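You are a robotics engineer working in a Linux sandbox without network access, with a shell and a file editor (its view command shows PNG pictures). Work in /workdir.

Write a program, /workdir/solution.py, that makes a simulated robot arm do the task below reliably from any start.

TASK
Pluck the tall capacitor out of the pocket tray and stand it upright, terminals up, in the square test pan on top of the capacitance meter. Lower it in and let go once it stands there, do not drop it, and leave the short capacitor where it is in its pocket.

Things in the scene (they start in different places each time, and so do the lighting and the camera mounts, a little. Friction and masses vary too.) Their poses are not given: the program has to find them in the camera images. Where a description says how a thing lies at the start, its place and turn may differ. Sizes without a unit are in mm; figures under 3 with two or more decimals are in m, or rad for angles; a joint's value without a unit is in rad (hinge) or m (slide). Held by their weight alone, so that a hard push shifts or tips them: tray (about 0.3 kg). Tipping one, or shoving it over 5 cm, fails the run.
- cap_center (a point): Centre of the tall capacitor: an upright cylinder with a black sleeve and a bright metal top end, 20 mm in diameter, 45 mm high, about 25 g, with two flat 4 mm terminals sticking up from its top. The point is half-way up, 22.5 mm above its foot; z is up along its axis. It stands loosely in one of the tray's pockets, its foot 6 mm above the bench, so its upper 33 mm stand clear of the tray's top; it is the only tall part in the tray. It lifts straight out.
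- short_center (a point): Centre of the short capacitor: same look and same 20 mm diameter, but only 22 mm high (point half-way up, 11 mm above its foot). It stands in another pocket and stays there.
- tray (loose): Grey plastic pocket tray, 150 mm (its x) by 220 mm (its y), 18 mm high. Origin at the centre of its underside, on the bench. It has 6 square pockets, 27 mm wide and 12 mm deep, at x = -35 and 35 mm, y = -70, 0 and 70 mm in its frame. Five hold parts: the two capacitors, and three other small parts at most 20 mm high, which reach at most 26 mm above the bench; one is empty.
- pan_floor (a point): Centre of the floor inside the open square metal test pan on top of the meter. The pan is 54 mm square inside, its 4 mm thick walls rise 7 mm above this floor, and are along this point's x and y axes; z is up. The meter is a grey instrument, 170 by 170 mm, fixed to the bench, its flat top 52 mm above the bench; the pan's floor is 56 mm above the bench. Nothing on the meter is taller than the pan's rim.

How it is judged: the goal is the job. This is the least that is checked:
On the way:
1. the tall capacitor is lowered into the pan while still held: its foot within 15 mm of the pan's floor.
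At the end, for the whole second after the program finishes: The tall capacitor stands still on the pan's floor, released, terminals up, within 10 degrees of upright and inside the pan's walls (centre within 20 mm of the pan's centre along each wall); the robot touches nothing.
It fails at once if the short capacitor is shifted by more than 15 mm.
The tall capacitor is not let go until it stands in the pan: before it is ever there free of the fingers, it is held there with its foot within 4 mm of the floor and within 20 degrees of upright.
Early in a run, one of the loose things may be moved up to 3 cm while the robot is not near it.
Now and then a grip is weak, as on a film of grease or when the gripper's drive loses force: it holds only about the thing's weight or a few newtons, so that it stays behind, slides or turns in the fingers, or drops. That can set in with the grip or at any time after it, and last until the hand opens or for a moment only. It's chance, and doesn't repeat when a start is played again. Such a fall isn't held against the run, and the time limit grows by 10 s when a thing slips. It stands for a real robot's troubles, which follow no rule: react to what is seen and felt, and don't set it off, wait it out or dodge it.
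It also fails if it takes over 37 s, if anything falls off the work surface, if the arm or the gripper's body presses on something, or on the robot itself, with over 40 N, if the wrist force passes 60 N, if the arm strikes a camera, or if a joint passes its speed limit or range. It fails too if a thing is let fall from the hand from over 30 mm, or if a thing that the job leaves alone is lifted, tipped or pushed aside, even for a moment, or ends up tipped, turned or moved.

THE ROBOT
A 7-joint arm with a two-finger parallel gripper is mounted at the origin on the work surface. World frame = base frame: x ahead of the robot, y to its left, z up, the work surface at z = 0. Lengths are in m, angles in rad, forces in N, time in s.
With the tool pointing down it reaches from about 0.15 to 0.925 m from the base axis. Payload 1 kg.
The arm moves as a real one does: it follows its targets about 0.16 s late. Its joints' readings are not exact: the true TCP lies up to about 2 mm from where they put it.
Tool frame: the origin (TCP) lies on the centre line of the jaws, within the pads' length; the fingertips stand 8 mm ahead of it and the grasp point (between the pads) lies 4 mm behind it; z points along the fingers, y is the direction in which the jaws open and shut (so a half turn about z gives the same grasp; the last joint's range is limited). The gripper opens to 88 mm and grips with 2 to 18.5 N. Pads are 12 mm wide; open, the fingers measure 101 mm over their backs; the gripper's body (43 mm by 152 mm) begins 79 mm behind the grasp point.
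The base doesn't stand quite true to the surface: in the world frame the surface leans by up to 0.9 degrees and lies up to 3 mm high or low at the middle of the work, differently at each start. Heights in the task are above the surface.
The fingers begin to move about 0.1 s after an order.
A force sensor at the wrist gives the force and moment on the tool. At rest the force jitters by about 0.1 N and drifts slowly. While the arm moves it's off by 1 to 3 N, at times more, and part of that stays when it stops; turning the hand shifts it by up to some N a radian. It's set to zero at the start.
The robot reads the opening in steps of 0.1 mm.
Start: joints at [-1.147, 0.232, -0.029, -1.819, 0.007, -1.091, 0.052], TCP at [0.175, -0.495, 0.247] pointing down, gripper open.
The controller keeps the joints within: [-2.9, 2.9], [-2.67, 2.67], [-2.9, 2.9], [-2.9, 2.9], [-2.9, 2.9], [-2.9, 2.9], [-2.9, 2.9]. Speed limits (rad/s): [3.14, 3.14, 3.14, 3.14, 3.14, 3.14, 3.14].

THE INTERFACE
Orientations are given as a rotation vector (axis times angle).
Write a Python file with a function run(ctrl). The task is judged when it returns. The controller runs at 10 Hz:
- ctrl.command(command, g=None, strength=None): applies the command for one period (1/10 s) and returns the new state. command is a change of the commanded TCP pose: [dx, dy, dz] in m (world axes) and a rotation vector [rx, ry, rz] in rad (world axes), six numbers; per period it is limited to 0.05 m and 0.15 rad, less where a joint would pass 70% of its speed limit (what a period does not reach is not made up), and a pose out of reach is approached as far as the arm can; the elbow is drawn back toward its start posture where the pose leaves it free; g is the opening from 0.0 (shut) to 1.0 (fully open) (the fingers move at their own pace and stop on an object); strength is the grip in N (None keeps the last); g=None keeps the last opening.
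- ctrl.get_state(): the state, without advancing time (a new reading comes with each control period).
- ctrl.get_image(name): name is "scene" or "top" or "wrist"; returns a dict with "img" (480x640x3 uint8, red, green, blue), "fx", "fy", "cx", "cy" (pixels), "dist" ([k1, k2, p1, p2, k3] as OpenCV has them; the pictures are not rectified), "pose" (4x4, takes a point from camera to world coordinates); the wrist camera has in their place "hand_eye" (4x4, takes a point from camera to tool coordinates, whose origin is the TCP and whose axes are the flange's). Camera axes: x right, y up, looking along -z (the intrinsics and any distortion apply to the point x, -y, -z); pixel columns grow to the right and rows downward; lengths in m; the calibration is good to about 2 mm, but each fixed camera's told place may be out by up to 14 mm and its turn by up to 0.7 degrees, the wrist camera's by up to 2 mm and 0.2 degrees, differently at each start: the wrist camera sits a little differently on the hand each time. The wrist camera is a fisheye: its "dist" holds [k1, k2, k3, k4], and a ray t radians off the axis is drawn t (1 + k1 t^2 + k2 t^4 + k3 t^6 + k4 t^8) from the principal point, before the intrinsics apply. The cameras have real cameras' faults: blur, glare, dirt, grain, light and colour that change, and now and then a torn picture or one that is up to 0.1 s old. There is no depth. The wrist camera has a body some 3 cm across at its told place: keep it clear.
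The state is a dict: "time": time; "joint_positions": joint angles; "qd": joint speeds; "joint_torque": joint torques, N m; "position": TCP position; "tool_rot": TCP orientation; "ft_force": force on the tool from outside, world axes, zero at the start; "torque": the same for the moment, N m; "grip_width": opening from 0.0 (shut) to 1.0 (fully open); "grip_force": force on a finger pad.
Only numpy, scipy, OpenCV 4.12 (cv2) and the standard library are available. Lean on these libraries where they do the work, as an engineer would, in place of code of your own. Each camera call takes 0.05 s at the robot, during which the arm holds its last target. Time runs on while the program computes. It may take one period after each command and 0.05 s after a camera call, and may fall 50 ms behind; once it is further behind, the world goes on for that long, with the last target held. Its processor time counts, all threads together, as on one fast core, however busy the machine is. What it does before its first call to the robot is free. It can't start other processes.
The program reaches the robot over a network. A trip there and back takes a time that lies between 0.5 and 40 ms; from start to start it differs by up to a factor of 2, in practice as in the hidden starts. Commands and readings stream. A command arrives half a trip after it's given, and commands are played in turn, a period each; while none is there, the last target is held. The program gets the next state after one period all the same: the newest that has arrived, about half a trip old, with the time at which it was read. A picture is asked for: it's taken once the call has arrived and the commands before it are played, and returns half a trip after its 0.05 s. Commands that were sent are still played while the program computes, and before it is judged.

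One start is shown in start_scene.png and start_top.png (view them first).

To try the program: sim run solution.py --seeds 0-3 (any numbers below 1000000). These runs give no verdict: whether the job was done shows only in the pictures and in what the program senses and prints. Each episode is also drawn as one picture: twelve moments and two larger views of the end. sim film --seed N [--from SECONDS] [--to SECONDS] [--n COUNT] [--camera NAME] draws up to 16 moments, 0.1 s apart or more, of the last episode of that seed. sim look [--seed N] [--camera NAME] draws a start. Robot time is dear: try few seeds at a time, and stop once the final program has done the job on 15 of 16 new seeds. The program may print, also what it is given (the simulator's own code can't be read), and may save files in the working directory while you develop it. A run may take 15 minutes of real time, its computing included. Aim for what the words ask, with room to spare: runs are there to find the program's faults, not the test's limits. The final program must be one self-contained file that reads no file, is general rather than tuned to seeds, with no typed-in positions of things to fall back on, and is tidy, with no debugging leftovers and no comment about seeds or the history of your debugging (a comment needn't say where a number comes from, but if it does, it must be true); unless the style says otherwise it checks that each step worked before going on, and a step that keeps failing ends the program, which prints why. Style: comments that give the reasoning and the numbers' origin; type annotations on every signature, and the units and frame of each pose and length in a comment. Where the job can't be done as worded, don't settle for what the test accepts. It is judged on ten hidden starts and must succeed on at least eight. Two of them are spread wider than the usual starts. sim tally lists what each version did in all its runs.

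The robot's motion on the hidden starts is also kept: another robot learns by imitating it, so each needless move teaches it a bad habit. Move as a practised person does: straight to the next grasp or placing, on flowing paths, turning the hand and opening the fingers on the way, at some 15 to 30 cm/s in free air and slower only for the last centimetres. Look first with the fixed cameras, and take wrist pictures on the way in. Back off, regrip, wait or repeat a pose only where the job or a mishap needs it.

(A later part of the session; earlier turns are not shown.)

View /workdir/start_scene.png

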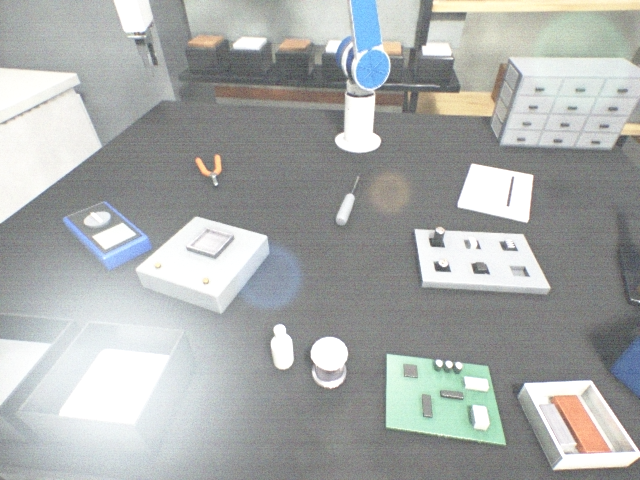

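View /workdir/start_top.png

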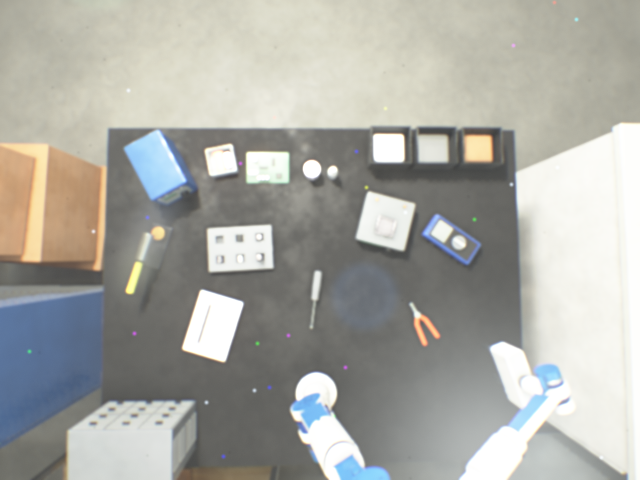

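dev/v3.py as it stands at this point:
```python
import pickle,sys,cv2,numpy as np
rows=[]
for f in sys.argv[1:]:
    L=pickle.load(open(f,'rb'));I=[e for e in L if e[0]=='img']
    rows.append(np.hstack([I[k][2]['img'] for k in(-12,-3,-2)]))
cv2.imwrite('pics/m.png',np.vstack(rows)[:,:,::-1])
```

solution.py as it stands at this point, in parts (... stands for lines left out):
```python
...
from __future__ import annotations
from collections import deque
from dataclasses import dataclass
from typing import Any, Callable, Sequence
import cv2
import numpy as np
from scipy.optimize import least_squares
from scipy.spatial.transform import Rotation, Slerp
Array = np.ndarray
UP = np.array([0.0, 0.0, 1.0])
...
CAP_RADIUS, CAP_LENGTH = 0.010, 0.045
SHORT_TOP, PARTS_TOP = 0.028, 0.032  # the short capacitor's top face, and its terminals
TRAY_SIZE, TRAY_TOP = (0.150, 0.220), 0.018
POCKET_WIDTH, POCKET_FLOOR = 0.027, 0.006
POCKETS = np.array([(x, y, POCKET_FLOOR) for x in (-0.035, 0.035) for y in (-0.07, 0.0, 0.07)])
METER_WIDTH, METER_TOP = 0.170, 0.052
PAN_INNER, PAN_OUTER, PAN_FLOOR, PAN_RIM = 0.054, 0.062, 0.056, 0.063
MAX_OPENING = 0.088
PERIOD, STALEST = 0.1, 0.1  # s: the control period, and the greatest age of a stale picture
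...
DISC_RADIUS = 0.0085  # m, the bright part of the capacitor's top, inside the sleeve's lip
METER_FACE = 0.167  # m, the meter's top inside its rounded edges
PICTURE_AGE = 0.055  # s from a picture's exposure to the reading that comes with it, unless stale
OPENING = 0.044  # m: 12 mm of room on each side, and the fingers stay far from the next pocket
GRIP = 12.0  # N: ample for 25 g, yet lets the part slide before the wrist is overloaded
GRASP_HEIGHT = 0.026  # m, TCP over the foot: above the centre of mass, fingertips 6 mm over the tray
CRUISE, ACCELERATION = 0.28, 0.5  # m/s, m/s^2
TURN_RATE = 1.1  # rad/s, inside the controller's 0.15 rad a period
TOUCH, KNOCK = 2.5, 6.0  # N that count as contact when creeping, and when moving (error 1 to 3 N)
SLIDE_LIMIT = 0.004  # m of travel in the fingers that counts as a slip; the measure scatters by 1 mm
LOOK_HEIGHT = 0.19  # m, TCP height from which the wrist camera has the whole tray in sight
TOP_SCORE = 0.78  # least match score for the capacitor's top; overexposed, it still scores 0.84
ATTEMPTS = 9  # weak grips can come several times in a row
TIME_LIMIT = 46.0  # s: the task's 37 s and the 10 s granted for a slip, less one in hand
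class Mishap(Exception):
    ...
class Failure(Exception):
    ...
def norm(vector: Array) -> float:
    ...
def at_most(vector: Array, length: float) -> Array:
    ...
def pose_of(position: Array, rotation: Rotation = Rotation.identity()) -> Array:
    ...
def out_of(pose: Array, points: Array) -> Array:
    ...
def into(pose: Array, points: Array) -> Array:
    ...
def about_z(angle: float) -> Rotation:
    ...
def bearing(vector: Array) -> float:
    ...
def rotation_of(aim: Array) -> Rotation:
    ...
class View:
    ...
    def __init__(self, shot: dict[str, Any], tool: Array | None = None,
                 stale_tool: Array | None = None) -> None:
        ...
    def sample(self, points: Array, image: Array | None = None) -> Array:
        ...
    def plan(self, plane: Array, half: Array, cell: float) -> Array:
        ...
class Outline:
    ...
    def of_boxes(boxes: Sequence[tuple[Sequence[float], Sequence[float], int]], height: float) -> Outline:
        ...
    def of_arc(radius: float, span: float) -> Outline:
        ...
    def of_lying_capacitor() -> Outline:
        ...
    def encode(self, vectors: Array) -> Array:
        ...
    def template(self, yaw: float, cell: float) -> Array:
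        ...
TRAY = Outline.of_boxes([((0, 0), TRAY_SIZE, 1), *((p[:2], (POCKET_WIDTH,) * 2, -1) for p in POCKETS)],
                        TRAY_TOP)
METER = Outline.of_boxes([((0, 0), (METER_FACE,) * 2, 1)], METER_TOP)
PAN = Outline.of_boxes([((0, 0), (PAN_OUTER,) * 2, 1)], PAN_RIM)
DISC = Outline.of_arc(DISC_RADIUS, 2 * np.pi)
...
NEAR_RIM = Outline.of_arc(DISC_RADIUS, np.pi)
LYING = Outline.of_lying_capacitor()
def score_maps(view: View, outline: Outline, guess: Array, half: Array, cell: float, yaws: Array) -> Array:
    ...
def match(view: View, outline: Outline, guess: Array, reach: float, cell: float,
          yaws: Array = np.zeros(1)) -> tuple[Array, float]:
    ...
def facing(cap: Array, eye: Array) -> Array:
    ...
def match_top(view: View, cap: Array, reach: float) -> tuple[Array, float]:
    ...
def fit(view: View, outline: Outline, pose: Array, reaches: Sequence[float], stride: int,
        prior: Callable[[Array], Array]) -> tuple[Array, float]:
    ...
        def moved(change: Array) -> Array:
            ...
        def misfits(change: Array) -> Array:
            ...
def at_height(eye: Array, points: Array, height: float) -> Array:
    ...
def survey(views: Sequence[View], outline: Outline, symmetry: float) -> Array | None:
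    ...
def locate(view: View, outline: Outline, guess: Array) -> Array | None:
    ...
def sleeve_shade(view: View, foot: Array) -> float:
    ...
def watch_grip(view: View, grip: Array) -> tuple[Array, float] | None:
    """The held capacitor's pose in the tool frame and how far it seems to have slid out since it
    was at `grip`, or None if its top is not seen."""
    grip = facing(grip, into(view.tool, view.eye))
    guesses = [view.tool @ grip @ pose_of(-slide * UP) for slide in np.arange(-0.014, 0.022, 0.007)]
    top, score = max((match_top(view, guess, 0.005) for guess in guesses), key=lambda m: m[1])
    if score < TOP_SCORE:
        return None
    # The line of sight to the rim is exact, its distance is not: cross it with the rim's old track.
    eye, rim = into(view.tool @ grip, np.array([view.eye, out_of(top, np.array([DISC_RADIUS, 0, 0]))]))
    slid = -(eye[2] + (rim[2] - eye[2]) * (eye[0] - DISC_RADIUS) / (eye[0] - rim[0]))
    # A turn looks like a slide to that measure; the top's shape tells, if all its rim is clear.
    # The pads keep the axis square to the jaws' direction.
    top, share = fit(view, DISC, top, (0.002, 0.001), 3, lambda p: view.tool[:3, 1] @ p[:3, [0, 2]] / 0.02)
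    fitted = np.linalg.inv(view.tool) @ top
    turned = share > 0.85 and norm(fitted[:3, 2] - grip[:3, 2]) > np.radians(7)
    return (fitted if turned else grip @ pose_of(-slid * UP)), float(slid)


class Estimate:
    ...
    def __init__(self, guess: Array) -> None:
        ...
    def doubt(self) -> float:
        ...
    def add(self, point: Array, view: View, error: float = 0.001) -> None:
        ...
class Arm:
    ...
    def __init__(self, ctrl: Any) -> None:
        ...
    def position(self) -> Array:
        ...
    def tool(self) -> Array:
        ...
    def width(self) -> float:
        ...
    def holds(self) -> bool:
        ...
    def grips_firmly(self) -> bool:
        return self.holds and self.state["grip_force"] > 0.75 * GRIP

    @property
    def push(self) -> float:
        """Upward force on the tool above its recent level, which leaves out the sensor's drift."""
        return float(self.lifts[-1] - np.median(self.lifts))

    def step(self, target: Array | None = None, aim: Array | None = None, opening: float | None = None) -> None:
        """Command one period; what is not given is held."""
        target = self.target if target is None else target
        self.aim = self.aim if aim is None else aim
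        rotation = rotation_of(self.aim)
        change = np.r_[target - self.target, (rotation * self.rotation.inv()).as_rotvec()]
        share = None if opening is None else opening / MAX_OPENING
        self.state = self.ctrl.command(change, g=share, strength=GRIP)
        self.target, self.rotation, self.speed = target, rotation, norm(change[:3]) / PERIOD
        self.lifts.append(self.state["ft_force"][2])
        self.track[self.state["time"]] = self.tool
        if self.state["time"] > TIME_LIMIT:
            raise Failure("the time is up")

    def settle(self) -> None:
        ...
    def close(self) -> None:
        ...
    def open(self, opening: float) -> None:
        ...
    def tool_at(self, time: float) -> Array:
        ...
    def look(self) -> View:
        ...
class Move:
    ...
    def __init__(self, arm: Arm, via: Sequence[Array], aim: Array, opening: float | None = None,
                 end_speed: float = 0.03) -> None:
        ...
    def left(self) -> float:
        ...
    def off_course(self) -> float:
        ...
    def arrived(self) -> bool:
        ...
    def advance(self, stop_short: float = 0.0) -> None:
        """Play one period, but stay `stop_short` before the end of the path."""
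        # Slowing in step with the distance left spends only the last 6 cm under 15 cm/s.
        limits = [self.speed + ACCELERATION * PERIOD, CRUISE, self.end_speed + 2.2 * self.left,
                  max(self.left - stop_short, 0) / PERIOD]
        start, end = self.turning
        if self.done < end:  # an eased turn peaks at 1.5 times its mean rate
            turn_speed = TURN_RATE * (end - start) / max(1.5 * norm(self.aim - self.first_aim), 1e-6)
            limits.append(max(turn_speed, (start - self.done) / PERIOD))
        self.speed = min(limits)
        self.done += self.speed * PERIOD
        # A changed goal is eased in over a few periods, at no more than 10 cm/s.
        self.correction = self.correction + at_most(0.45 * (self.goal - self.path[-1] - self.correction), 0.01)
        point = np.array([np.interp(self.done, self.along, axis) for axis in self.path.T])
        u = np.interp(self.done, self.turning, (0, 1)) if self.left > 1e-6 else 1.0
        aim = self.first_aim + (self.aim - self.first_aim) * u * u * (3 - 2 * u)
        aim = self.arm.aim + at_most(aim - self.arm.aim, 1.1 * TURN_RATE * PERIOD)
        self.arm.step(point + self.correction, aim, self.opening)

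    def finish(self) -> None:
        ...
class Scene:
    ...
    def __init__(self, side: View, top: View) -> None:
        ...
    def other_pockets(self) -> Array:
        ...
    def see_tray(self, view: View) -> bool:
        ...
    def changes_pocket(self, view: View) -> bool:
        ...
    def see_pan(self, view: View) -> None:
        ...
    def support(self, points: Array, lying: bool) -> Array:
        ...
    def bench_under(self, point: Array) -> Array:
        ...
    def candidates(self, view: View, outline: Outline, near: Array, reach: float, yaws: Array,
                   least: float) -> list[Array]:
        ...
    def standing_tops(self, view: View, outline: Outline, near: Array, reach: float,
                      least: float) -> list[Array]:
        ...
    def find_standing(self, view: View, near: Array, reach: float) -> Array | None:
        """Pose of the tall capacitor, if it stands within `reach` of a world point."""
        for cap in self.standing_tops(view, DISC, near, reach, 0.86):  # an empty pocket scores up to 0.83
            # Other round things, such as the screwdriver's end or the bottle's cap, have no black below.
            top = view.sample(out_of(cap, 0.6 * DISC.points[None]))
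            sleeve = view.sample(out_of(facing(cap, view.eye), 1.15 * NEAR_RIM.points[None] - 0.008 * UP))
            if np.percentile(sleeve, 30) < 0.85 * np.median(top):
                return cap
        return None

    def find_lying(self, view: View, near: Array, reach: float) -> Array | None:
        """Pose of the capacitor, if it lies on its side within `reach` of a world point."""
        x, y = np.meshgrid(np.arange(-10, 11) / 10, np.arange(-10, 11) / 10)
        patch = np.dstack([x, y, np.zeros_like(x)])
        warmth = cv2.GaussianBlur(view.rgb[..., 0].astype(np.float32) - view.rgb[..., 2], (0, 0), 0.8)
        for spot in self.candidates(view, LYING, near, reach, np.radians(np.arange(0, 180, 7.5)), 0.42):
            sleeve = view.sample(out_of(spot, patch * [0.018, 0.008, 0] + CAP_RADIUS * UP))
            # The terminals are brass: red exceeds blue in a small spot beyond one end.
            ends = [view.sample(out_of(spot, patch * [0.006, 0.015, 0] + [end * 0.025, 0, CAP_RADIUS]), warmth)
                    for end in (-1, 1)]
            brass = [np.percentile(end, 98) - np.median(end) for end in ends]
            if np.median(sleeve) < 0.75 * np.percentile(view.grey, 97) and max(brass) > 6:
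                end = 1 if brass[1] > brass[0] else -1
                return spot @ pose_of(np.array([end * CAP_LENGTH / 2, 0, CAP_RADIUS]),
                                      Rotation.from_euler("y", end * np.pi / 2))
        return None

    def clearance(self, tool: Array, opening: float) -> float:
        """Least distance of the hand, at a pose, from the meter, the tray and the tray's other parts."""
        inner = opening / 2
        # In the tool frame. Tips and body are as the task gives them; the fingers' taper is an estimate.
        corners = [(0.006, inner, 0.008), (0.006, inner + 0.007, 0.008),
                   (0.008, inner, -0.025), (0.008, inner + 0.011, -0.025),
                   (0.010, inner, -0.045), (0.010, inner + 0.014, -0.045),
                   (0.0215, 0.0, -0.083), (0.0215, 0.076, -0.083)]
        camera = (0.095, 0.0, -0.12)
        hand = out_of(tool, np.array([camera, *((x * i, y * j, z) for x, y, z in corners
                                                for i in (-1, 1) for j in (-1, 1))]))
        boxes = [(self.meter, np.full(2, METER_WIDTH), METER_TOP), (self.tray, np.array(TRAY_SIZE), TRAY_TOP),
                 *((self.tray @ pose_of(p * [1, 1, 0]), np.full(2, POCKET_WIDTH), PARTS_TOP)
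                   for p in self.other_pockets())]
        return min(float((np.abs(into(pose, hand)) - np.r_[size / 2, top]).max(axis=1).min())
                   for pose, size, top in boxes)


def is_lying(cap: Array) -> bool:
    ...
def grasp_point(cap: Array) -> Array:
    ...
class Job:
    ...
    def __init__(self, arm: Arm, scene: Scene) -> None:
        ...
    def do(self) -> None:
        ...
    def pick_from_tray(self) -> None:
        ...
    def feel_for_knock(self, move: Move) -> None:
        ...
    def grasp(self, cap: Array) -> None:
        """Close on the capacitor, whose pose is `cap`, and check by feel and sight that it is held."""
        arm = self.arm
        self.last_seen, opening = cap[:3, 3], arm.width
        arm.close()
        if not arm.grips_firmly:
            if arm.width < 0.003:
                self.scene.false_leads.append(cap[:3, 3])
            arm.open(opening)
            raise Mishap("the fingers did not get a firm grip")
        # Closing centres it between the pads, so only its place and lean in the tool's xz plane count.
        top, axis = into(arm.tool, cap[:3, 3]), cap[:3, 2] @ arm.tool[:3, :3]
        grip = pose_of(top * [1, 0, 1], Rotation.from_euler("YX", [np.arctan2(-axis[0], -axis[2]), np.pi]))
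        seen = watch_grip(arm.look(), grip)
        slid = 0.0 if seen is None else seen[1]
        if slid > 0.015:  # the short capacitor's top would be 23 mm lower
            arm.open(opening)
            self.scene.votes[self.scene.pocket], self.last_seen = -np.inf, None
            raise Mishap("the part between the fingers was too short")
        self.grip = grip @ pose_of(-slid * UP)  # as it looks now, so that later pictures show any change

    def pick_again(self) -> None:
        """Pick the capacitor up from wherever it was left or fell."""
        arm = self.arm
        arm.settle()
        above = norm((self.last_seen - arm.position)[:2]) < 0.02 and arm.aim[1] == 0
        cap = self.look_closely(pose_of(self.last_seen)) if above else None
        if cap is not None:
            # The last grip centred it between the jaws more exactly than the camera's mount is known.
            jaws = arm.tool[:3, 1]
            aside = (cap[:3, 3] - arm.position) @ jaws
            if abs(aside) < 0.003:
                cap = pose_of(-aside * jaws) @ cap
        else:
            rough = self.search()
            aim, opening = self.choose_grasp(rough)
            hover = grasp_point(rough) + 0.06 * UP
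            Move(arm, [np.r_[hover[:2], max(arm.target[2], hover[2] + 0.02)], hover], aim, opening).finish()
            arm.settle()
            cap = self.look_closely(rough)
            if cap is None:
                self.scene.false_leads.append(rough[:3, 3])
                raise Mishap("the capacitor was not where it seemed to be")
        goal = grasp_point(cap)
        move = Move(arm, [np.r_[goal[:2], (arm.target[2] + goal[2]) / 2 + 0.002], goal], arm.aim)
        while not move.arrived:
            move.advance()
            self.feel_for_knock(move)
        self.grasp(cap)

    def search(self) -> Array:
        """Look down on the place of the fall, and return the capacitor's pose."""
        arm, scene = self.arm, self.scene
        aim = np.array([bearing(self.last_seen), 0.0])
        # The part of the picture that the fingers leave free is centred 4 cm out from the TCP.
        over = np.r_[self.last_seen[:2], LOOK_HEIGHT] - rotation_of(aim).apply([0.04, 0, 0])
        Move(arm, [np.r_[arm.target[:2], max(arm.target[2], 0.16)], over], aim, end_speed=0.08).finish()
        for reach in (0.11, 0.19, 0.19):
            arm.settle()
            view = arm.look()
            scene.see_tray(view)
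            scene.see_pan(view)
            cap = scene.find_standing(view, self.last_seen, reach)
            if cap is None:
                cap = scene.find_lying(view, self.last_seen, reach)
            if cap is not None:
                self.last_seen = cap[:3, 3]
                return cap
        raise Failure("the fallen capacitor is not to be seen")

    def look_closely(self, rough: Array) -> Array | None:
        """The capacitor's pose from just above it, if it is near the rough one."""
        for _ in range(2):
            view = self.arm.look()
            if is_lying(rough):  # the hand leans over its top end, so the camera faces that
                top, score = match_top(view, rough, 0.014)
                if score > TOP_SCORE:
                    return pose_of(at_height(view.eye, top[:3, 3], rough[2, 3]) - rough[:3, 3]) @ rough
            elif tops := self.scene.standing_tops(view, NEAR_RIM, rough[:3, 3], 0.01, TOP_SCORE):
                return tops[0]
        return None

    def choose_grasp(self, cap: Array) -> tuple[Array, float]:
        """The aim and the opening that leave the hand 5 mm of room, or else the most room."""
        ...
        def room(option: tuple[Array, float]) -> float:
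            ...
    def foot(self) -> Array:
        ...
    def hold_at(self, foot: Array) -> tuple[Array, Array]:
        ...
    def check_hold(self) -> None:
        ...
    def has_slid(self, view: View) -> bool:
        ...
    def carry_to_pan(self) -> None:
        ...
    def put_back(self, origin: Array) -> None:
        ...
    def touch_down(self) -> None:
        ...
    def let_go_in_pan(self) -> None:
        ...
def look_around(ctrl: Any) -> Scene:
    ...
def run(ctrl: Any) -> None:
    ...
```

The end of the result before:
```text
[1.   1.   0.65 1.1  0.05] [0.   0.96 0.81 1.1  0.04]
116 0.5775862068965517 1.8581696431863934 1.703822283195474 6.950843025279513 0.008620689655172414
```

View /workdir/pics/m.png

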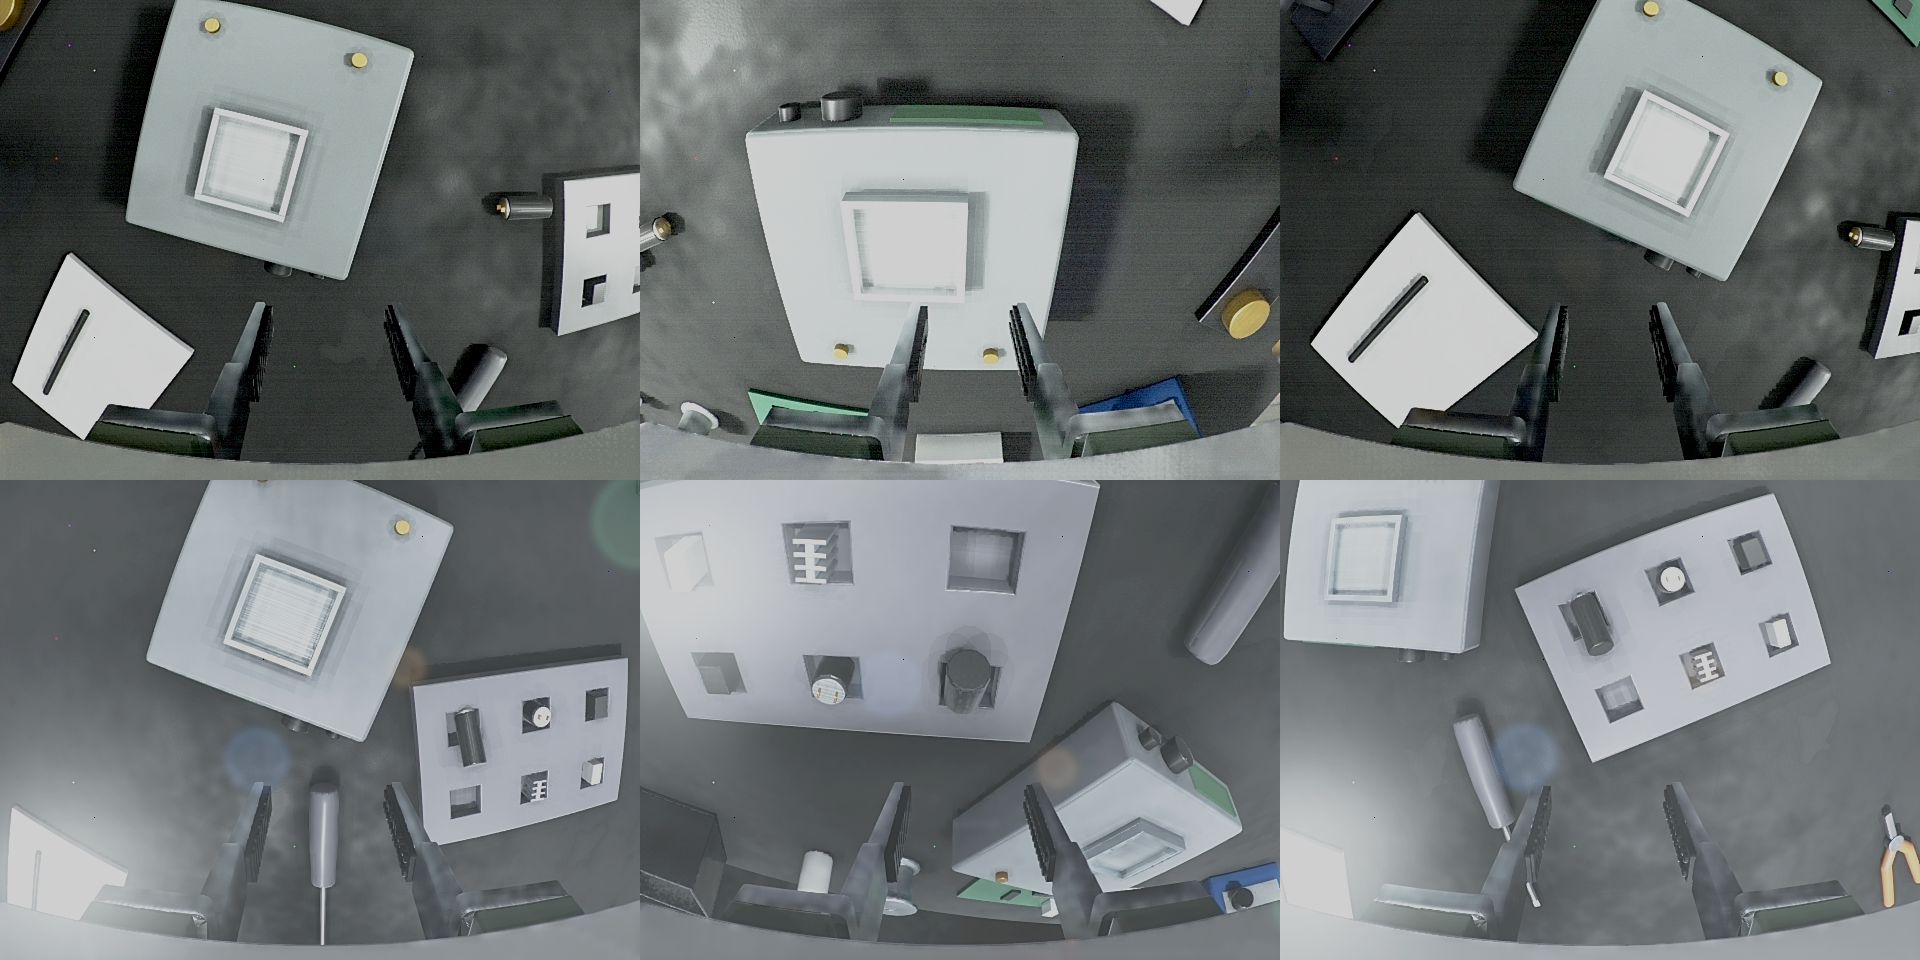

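```bash
cd /workdir; python3 - <<'E'
exec(open('dev/ed.py').read())
between("        for reach in (0.11, 0.19, 0.19):","        raise Failure(\"the fallen",'''        for _ in range(2):
            arm.settle()
            view = arm.look()
            scene.see_tray(view)
            scene.see_pan(view)
            # It stays standing only near where it fell; on its side it may bounce and roll farther.
            cap = scene.find_standing(view, self.last_seen, 0.14)
            if cap is None:
                cap = scene.find_lying(view, self.last_seen, 0.2)
            if cap is not None:
                return cap
''')
rep('raise Failure("the fallen capacitor is not to be seen")','raise Failure("the fallen capacitor is not seen standing or lying flat")')
rep("self.scene.false_leads.append(rough[:3, 3])","self.scene.false_leads.append(grasp_point(rough))")
rep("self.scene.false_leads.append(cap[:3, 3])","self.scene.false_leads.append(grasp_point(cap))")
rep("np.radians(np.arange(0, 180, 7.5)), 0.42)","np.radians(np.arange(0, 180, 7.5)), 0.48)")
rep("> np.radians(7)","> np.radians(8)")
rep('''            ends = [view.sample(out_of(spot, patch * [0.006, 0.015, 0] + [end * 0.025, 0, CAP_RADIUS]), warmth)
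                    for end in (-1, 1)]
''','''            beyond = [patch * [0.006, 0.015, 0] + [end * 0.025, 0, CAP_RADIUS] for end in (-1, 1)]
            ends = [view.sample(out_of(spot, points), warmth) for points in beyond]
''')
rep('''    def step(self, target: Array | None = None, aim: Array | None = None, opening: float | None = None) -> None:''','''    def step(self, target: Array | None = None, aim: Array | None = None,
             opening: float | None = None) -> None:''')
rep('''        self.correction = self.correction + at_most(0.45 * (self.goal - self.path[-1] - self.correction), 0.01)
''','''        self.correction += at_most(0.45 * (self.goal - self.path[-1] - self.correction), 0.01)
''')
rep('''        camera = (0.095, 0.0, -0.12)
''','''        camera = (0.095, 0.0, -0.12)  # its lower outer edge, 2 cm each way from its told place
''')
rep('''        for cap in self.standing_tops(view, DISC, near, reach, 0.86):''','''        for cap in self.standing_tops(view, DISC, near, reach, 0.86):''')
save()
E
awk 'length>110{print FNR": "$0}' solution.py; (cat dev/master.py dev/rec_tail.py dev/drop_tail.py; echo "DROP=(0.7,2.0)") > dev/run.py; sim run dev/run.py --seeds 53,58,59,60 > dev/out4.txt;  grep -v -e locate -e "  survey" -e "printed" -e " disc" -e " pan [01]" -e shades -e votes -e held dev/out4.txt | cut -c1-150
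```

```text
seed 53: ran (29.76 s, 10.02 s of it while the program computed)
  peaks (forces smoothed over 0.04 s; joint_speed as a share of its limit): {'wrist_N': 0.72, 'joint_speed': 0.52}
    inject at 5.42
    At 6.0 s the capacitor slipped out of the fingers.
       cands []
       cands [(0.61, [555.0, 146.0, 1.0]), (0.55, [398.0, -11.0, 1.0]), (0.53, [404.0, -1.0, 1.0]), (0.52, [493.0, 256.0, 57.0])]
       lying 35.842247 187.77058 [1. 3.]
       lying 105.39493 187.77058 [5. 3.]
       lying 33.96656 187.77058 [2. 2.]
       lying 170.39923 187.77058 [3. 4.]
       lying 177.27489 187.77058 [4. 4.]
       cands []
       cands [(0.62, [556.0, 146.0, 1.0]), (0.55, [398.0, -11.0, 1.0]), (0.5, [493.0, 251.0, 57.0]), (0.49, [526.0, 257.0, 57.0])]
       lying 35.828426 187.79277 [2. 6.]
       lying 105.245 187.79277 [6. 2.]
       grasp [-160.  -30.] 0.044 5.0
       end face 0.48 [14.  -2.5  0. ]
       end face 0.49 [14.  -2.5  0. ]
    At 18.1 s the capacitor was not where it seemed to be.
       cands []
       cands [(0.66, [555.0, 146.0, 1.0]), (0.55, [398.0, -11.0, 1.0]), (0.52, [404.0, -1.0, 1.0]), (0.51, [493.0, 251.0, 57.0])]
       lying 34.91066 187.80254 [1. 4.]
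       lying 33.76782 187.80254 [2. 2.]
       lying 170.84595 187.80254 [5. 4.]
       lying 176.77591 187.80254 [4. 3.]
       cands []
       cands [(0.66, [555.0, 146.0, 1.0]), (0.56, [398.0, -11.0, 1.0]), (0.51, [404.0, -1.0, 1.0]), (0.5, [493.0, 251.0, 57.0])]
       lying 37.391026 187.8847 [1. 3.]
       lying 33.22282 187.8847 [2. 2.]
       lying 170.52345 187.8847 [5. 4.]
       lying 179.23596 187.8847 [4. 3.]
    Stopped: the fallen capacitor is not seen standing or lying flat.
    data/r_1799223085559270043.pkl
seed 58: ran (10.68 s, 2.74 s of it while the program computed)
  peaks (forces smoothed over 0.04 s; joint_speed as a share of its limit): {'wrist_N': 0.68, 'joint_speed': 0.17}
    inject at 4.87
    At 5.5 s the capacitor slipped out of the fingers.
       cands []
       cands [(0.54, [568.0, 27.0, -3.0]), (0.49, [599.0, 137.0, 53.0]), (0.48, [578.0, 122.0, 53.0])]
       lying 48.737892 181.95769 [8. 2.]
       grasp [-10. -15.] 0.032 -15.2
    Stopped: there is no room for the fingers where the capacitor fell.
    data/r_1799223052821534732.pkl
seed 59: ran (19.57 s, 2.21 s of it while the program computed)
  peaks (forces smoothed over 0.04 s; joint_speed as a share of its limit): {'wrist_N': 7.9, 'joint_speed': 0.58}
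    inject at 5.29
    At 5.9 s the capacitor slipped out of the fingers.
       cands []
       cands [(0.58, [465.0, 239.0, 55.0]), (0.52, [537.0, 99.0, -1.0]), (0.5, [475.0, 206.0, 55.0]), (0.5, [489.0, 224.0, 55.0])]
       lying 138.99164 176.98326 [4. 2.]
       lying 20.68261 176.98326 [ 1. 19.]
       grasp [ 49. -22.] 0.044 5.0
       end face 0.92 [-2.   5.5 -0. ]
       touch 8.0 [0.5 1.1 0.9]
       end 0.99 [1.  0.5 0. ]
    The capacitor stands in the pan, 1 mm from its centre.
    data/r_1799223068473032178.pkl
seed 60: ran (19.86 s, 2.35 s of it while the program computed)
  peaks (forces smoothed over 0.04 s; joint_speed as a share of its limit): {'wrist_N': 6.35, 'joint_speed': 0.47}
    inject at 5.12
    At 5.7 s the capacitor slipped out of the fingers.
       cands []
       cands [(0.61, [486.0, 31.0, -1.0]), (0.58, [470.0, 234.0, 55.0]), (0.5, [478.0, 206.0, 55.0]), (0.49, [459.0, 213.0, 55.0])]
       lying 25.835117 181.47627 [ 1. 18.]
       grasp [ 71. -30.] 0.044 5.0
       end face 0.96 [ 3.  -0.5 -0. ]
       touch 7.0 [0.3 0.5 1. ]
       end 0.99 [2.5 1.  0. ]
    The capacitor stands in the pan, 3 mm from its centre.
    data/r_1799223067868289537.pkl
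seed 53 drawn, picture: /workdir/pics/film_67_53.png
seed 58 drawn, picture: /workdir/pics/film_67_58.png
seed 59 drawn, picture: /workdir/pics/film_67_59.png
seed 60 drawn, picture: /workdir/pics/film_67_60.png
4 run
```

```bash
cd /workdir; grep -c DBG solution.py; sim run solution.py --seeds 1000-1007 | grep -v printed:
```

```bash
cd /workdir; sim run solution.py --seeds 1008-1015 | grep -v printed:
```

```text
0
seed 1000: ran (11.4 s, 0.35 s of it while the program computed)
  peaks (forces smoothed over 0.04 s; joint_speed as a share of its limit): {'wrist_N': 6.67, 'joint_speed': 0.15}
    At 4.7 s the grip was slipping, so the capacitor was put back.
    The capacitor stands in the pan, 2 mm from its centre.
seed 1001: ran (10.43 s, 0.36 s of it while the program computed)
  peaks (forces smoothed over 0.04 s; joint_speed as a share of its limit): {'wrist_N': 13.45, 'joint_speed': 0.14}
    The capacitor stands in the pan, 2 mm from its centre.
seed 1002: ran (9.99 s, 0.33 s of it while the program computed)
  peaks (forces smoothed over 0.04 s; joint_speed as a share of its limit): {'wrist_N': 7.84, 'joint_speed': 0.14}
    The capacitor stands in the pan, 2 mm from its centre.
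seed 1003: ran (11.62 s, 0.33 s of it while the program computed)
  peaks (forces smoothed over 0.04 s; joint_speed as a share of its limit): {'wrist_N': 10.68, 'joint_speed': 0.16}
    The capacitor stands in the pan, 2 mm from its centre.
seed 1004: ran (11.07 s, 0.32 s of it while the program computed)
  peaks (forces smoothed over 0.04 s; joint_speed as a share of its limit): {'wrist_N': 9.92, 'joint_speed': 0.16}
    The capacitor stands in the pan, 3 mm from its centre.
seed 1005: ran (10.3 s, 0.33 s of it while the program computed)
  peaks (forces smoothed over 0.04 s; joint_speed as a share of its limit): {'wrist_N': 9.47, 'joint_speed': 0.14}
    The capacitor stands in the pan, 2 mm from its centre.
seed 1006: ran (10.69 s, 0.64 s of it while the program computed)
  peaks (forces smoothed over 0.04 s; joint_speed as a share of its limit): {'wrist_N': 7.09, 'joint_speed': 0.14}
    The capacitor stands in the pan, 2 mm from its centre.
seed 1007: ran (10.63 s, 0.37 s of it while the program computed)
  peaks (forces smoothed over 0.04 s; joint_speed as a share of its limit): {'wrist_N': 5.71, 'joint_speed': 0.14}
    The capacitor stands in the pan, 3 mm from its centre.
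seed 1000 drawn, picture: /workdir/pics/film_75_1000.png
seed 1001 drawn, picture: /workdir/pics/film_75_1001.png
seed 1002 drawn, picture: /workdir/pics/film_75_1002.png
seed 1003 drawn, picture: /workdir/pics/film_75_1003.png
seed 1004 drawn, picture: /workdir/pics/film_75_1004.png
seed 1005 drawn, picture: /workdir/pics/film_75_1005.png
seed 1006 drawn, picture: /workdir/pics/film_75_1006.png
seed 1007 drawn, picture: /workdir/pics/film_75_1007.png
8 run
```

```text
seed 1008: ran (10.47 s, 0.3 s of it while the program computed)
  peaks (forces smoothed over 0.04 s; joint_speed as a share of its limit): {'wrist_N': 6.0, 'joint_speed': 0.13}
    The capacitor stands in the pan, 3 mm from its centre.
seed 1009: ran (10.1 s, 0.35 s of it while the program computed)
  peaks (forces smoothed over 0.04 s; joint_speed as a share of its limit): {'wrist_N': 9.12, 'joint_speed': 0.15}
    The capacitor stands in the pan, 2 mm from its centre.
seed 1010: ran (10.39 s, 0.33 s of it while the program computed)
  peaks (forces smoothed over 0.04 s; joint_speed as a share of its limit): {'wrist_N': 4.23, 'joint_speed': 0.13}
    The capacitor stands in the pan, 2 mm from its centre.
seed 1011: ran (9.42 s, 0.33 s of it while the program computed)
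  peaks (forces smoothed over 0.04 s; joint_speed as a share of its limit): {'wrist_N': 5.54, 'joint_speed': 0.16}
    The capacitor stands in the pan, 0 mm from its centre.
seed 1012: ran (10.02 s, 0.45 s of it while the program computed)
  peaks (forces smoothed over 0.04 s; joint_speed as a share of its limit): {'wrist_N': 7.8, 'joint_speed': 0.18}
    The capacitor stands in the pan, 1 mm from its centre.
seed 1013: ran (11.16 s, 0.4 s of it while the program computed)
  peaks (forces smoothed over 0.04 s; joint_speed as a share of its limit): {'wrist_N': 7.17, 'joint_speed': 0.15}
    The capacitor stands in the pan, 2 mm from its centre.
seed 1014: ran (10.81 s, 0.33 s of it while the program computed)
  peaks (forces smoothed over 0.04 s; joint_speed as a share of its limit): {'wrist_N': 1.56, 'joint_speed': 0.13}
    The capacitor stands in the pan, 1 mm from its centre.
seed 1015: ran (10.17 s, 0.33 s of it while the program computed)
  peaks (forces smoothed over 0.04 s; joint_speed as a share of its limit): {'wrist_N': 6.24, 'joint_speed': 0.14}
    The capacitor stands in the pan, 2 mm from its centre.
seed 1008 drawn, picture: /workdir/pics/film_83_1008.png
seed 1009 drawn, picture: /workdir/pics/film_83_1009.png
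seed 1010 drawn, picture: /workdir/pics/film_83_1010.png
seed 1011 drawn, picture: /workdir/pics/film_83_1011.png
seed 1012 drawn, picture: /workdir/pics/film_83_1012.png
seed 1013 drawn, picture: /workdir/pics/film_83_1013.png
seed 1014 drawn, picture: /workdir/pics/film_83_1014.png
seed 1015 drawn, picture: /workdir/pics/film_83_1015.png
8 run
```

```bash
cd /workdir; python3 - <<'E'
import cv2,numpy as np,glob
t=[]
for s in range(1000,1016):
    im=cv2.imread(glob.glob(f'pics/film_*_{s}.png')[0]);h=im.shape[0]
    a=im[h-450+130:h-450+330,200:400]; a=cv2.resize(a,(300,300),interpolation=cv2.INTER_CUBIC)
    b=cv2.resize(im[h-450+115:h-450+275,760:1040][:, :],(420,240),interpolation=cv2.INTER_CUBIC)
    c=np.zeros((300,720,3),np.uint8);c[:,:300]=a;c[30:270,300:]=b;cv2.putText(c,str(s),(305,22),0,.7,(0,255,255),2);t.append(c)
t+=[t[0]*0]*2
cv2.imwrite('pics/m.png',np.vstack([np.hstack(t[k:k+3]) for k in range(0,18,3)]))
E
sim film --seed 1014 --from 7.2 --to 9.5 --n 16 --camera wrist
```

View /workdir/pics/m.png

```text
picture: /workdir/pics/part_1_1014.png
```

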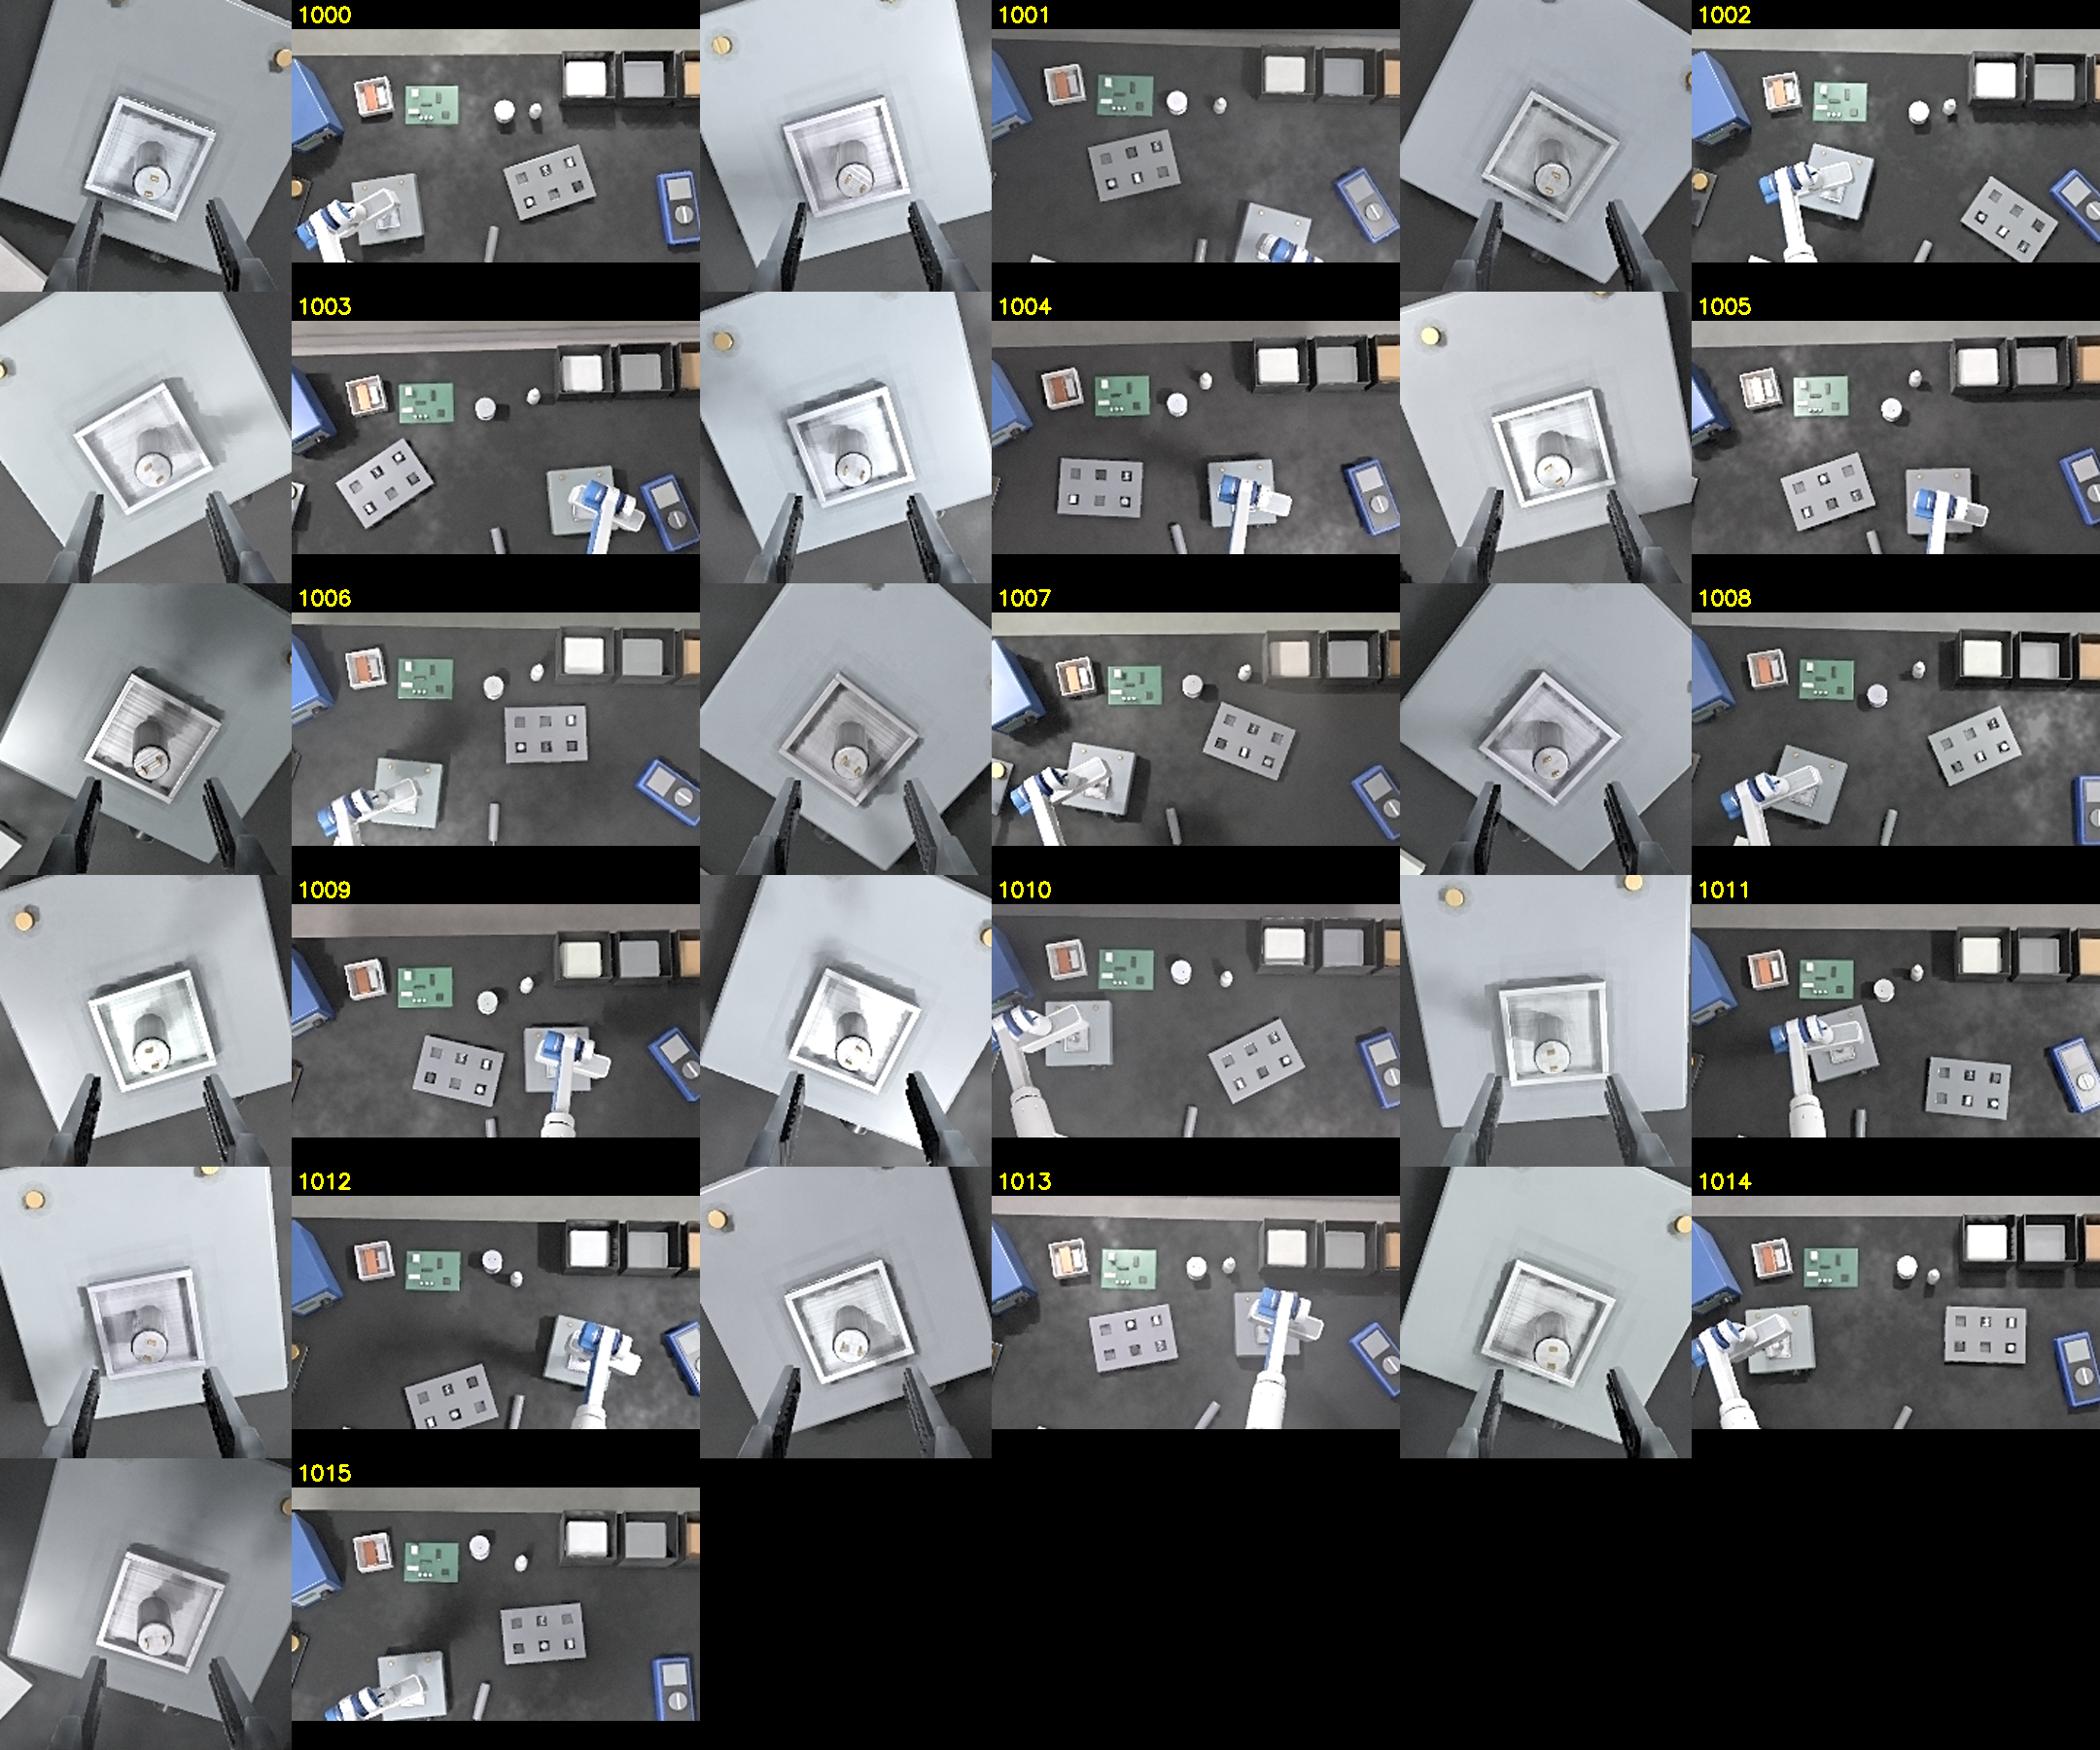

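View /workdir/pics/part_1_1014.png

```bash
cd /workdir && sim tally; ls -la solution.py; grep -c DBG solution.py; wc -l solution.py
```

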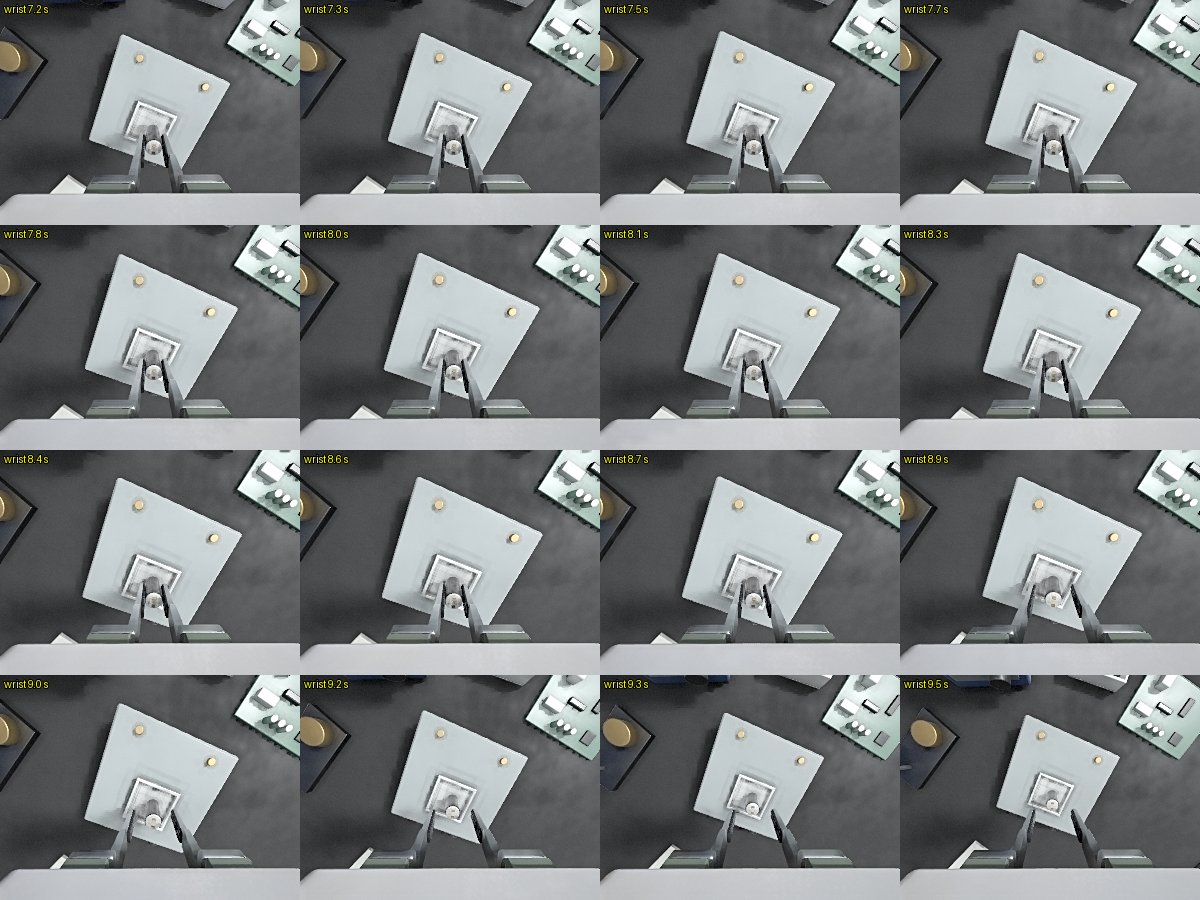

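```text
versions 1-3: 10 runs
version 4, dev/run.py: 4 runs, on seeds 12-15; peak wrist force 1 N, highest fall 80 mm, largest shift of a thing to be left alone 0 mm
version 5, dev/run.py: 6 runs, on seeds 16-21; peak wrist force 9 N, highest fall 0 mm, largest shift of a thing to be left alone 0 mm
version 6, dev/run.py: 8 runs, on seeds 22-29; peak wrist force 12 N, highest fall 79 mm, largest shift of a thing to be left alone 2 mm
version 7, dev/run.py: 6 runs, on seeds 22-27; peak wrist force 12 N, highest fall 90 mm, largest shift of a thing to be left alone 5 mm
version 8, dev/run.py: 12 runs, on seeds 30-41; peak wrist force 11 N, highest fall 0 mm, largest shift of a thing to be left alone 2 mm
version 9, dev/run.py: 3 runs, on seeds 42-44; peak wrist force 13 N, highest fall 34 mm, largest shift of a thing to be left alone 0 mm
version 10, dev/run.py: 4 runs, on seeds 45-48; peak wrist force 14 N, highest fall 14 mm, largest shift of a thing to be left alone 0 mm
version 11, dev/run.py: 2 runs, on seeds 49-50; peak wrist force 11 N, highest fall 0 mm, largest shift of a thing to be left alone 0 mm
version 12, dev/run.py: 2 runs, on seeds 51-52; peak wrist force 4 N, highest fall 0 mm, largest shift of a thing to be left alone 0 mm
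version 13, dev/run.py: 6 runs, on seeds 53-58; peak wrist force 9 N, highest fall 90 mm, largest shift of a thing to be left alone 0 mm
version 14, dev/run.py: 4 runs, on seeds 53,58-60; peak wrist force 8 N, highest fall 82 mm, largest shift of a thing to be left alone 0 mm
version 15, solution.py as it stands: 16 runs, on seeds 1000-1015; peak wrist force 13 N, highest fall 0 mm, largest shift of a thing to be left alone 0 mm
-rw-r--r-- 1 agent agent 53316 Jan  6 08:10 solution.py
0
989 solution.py
```

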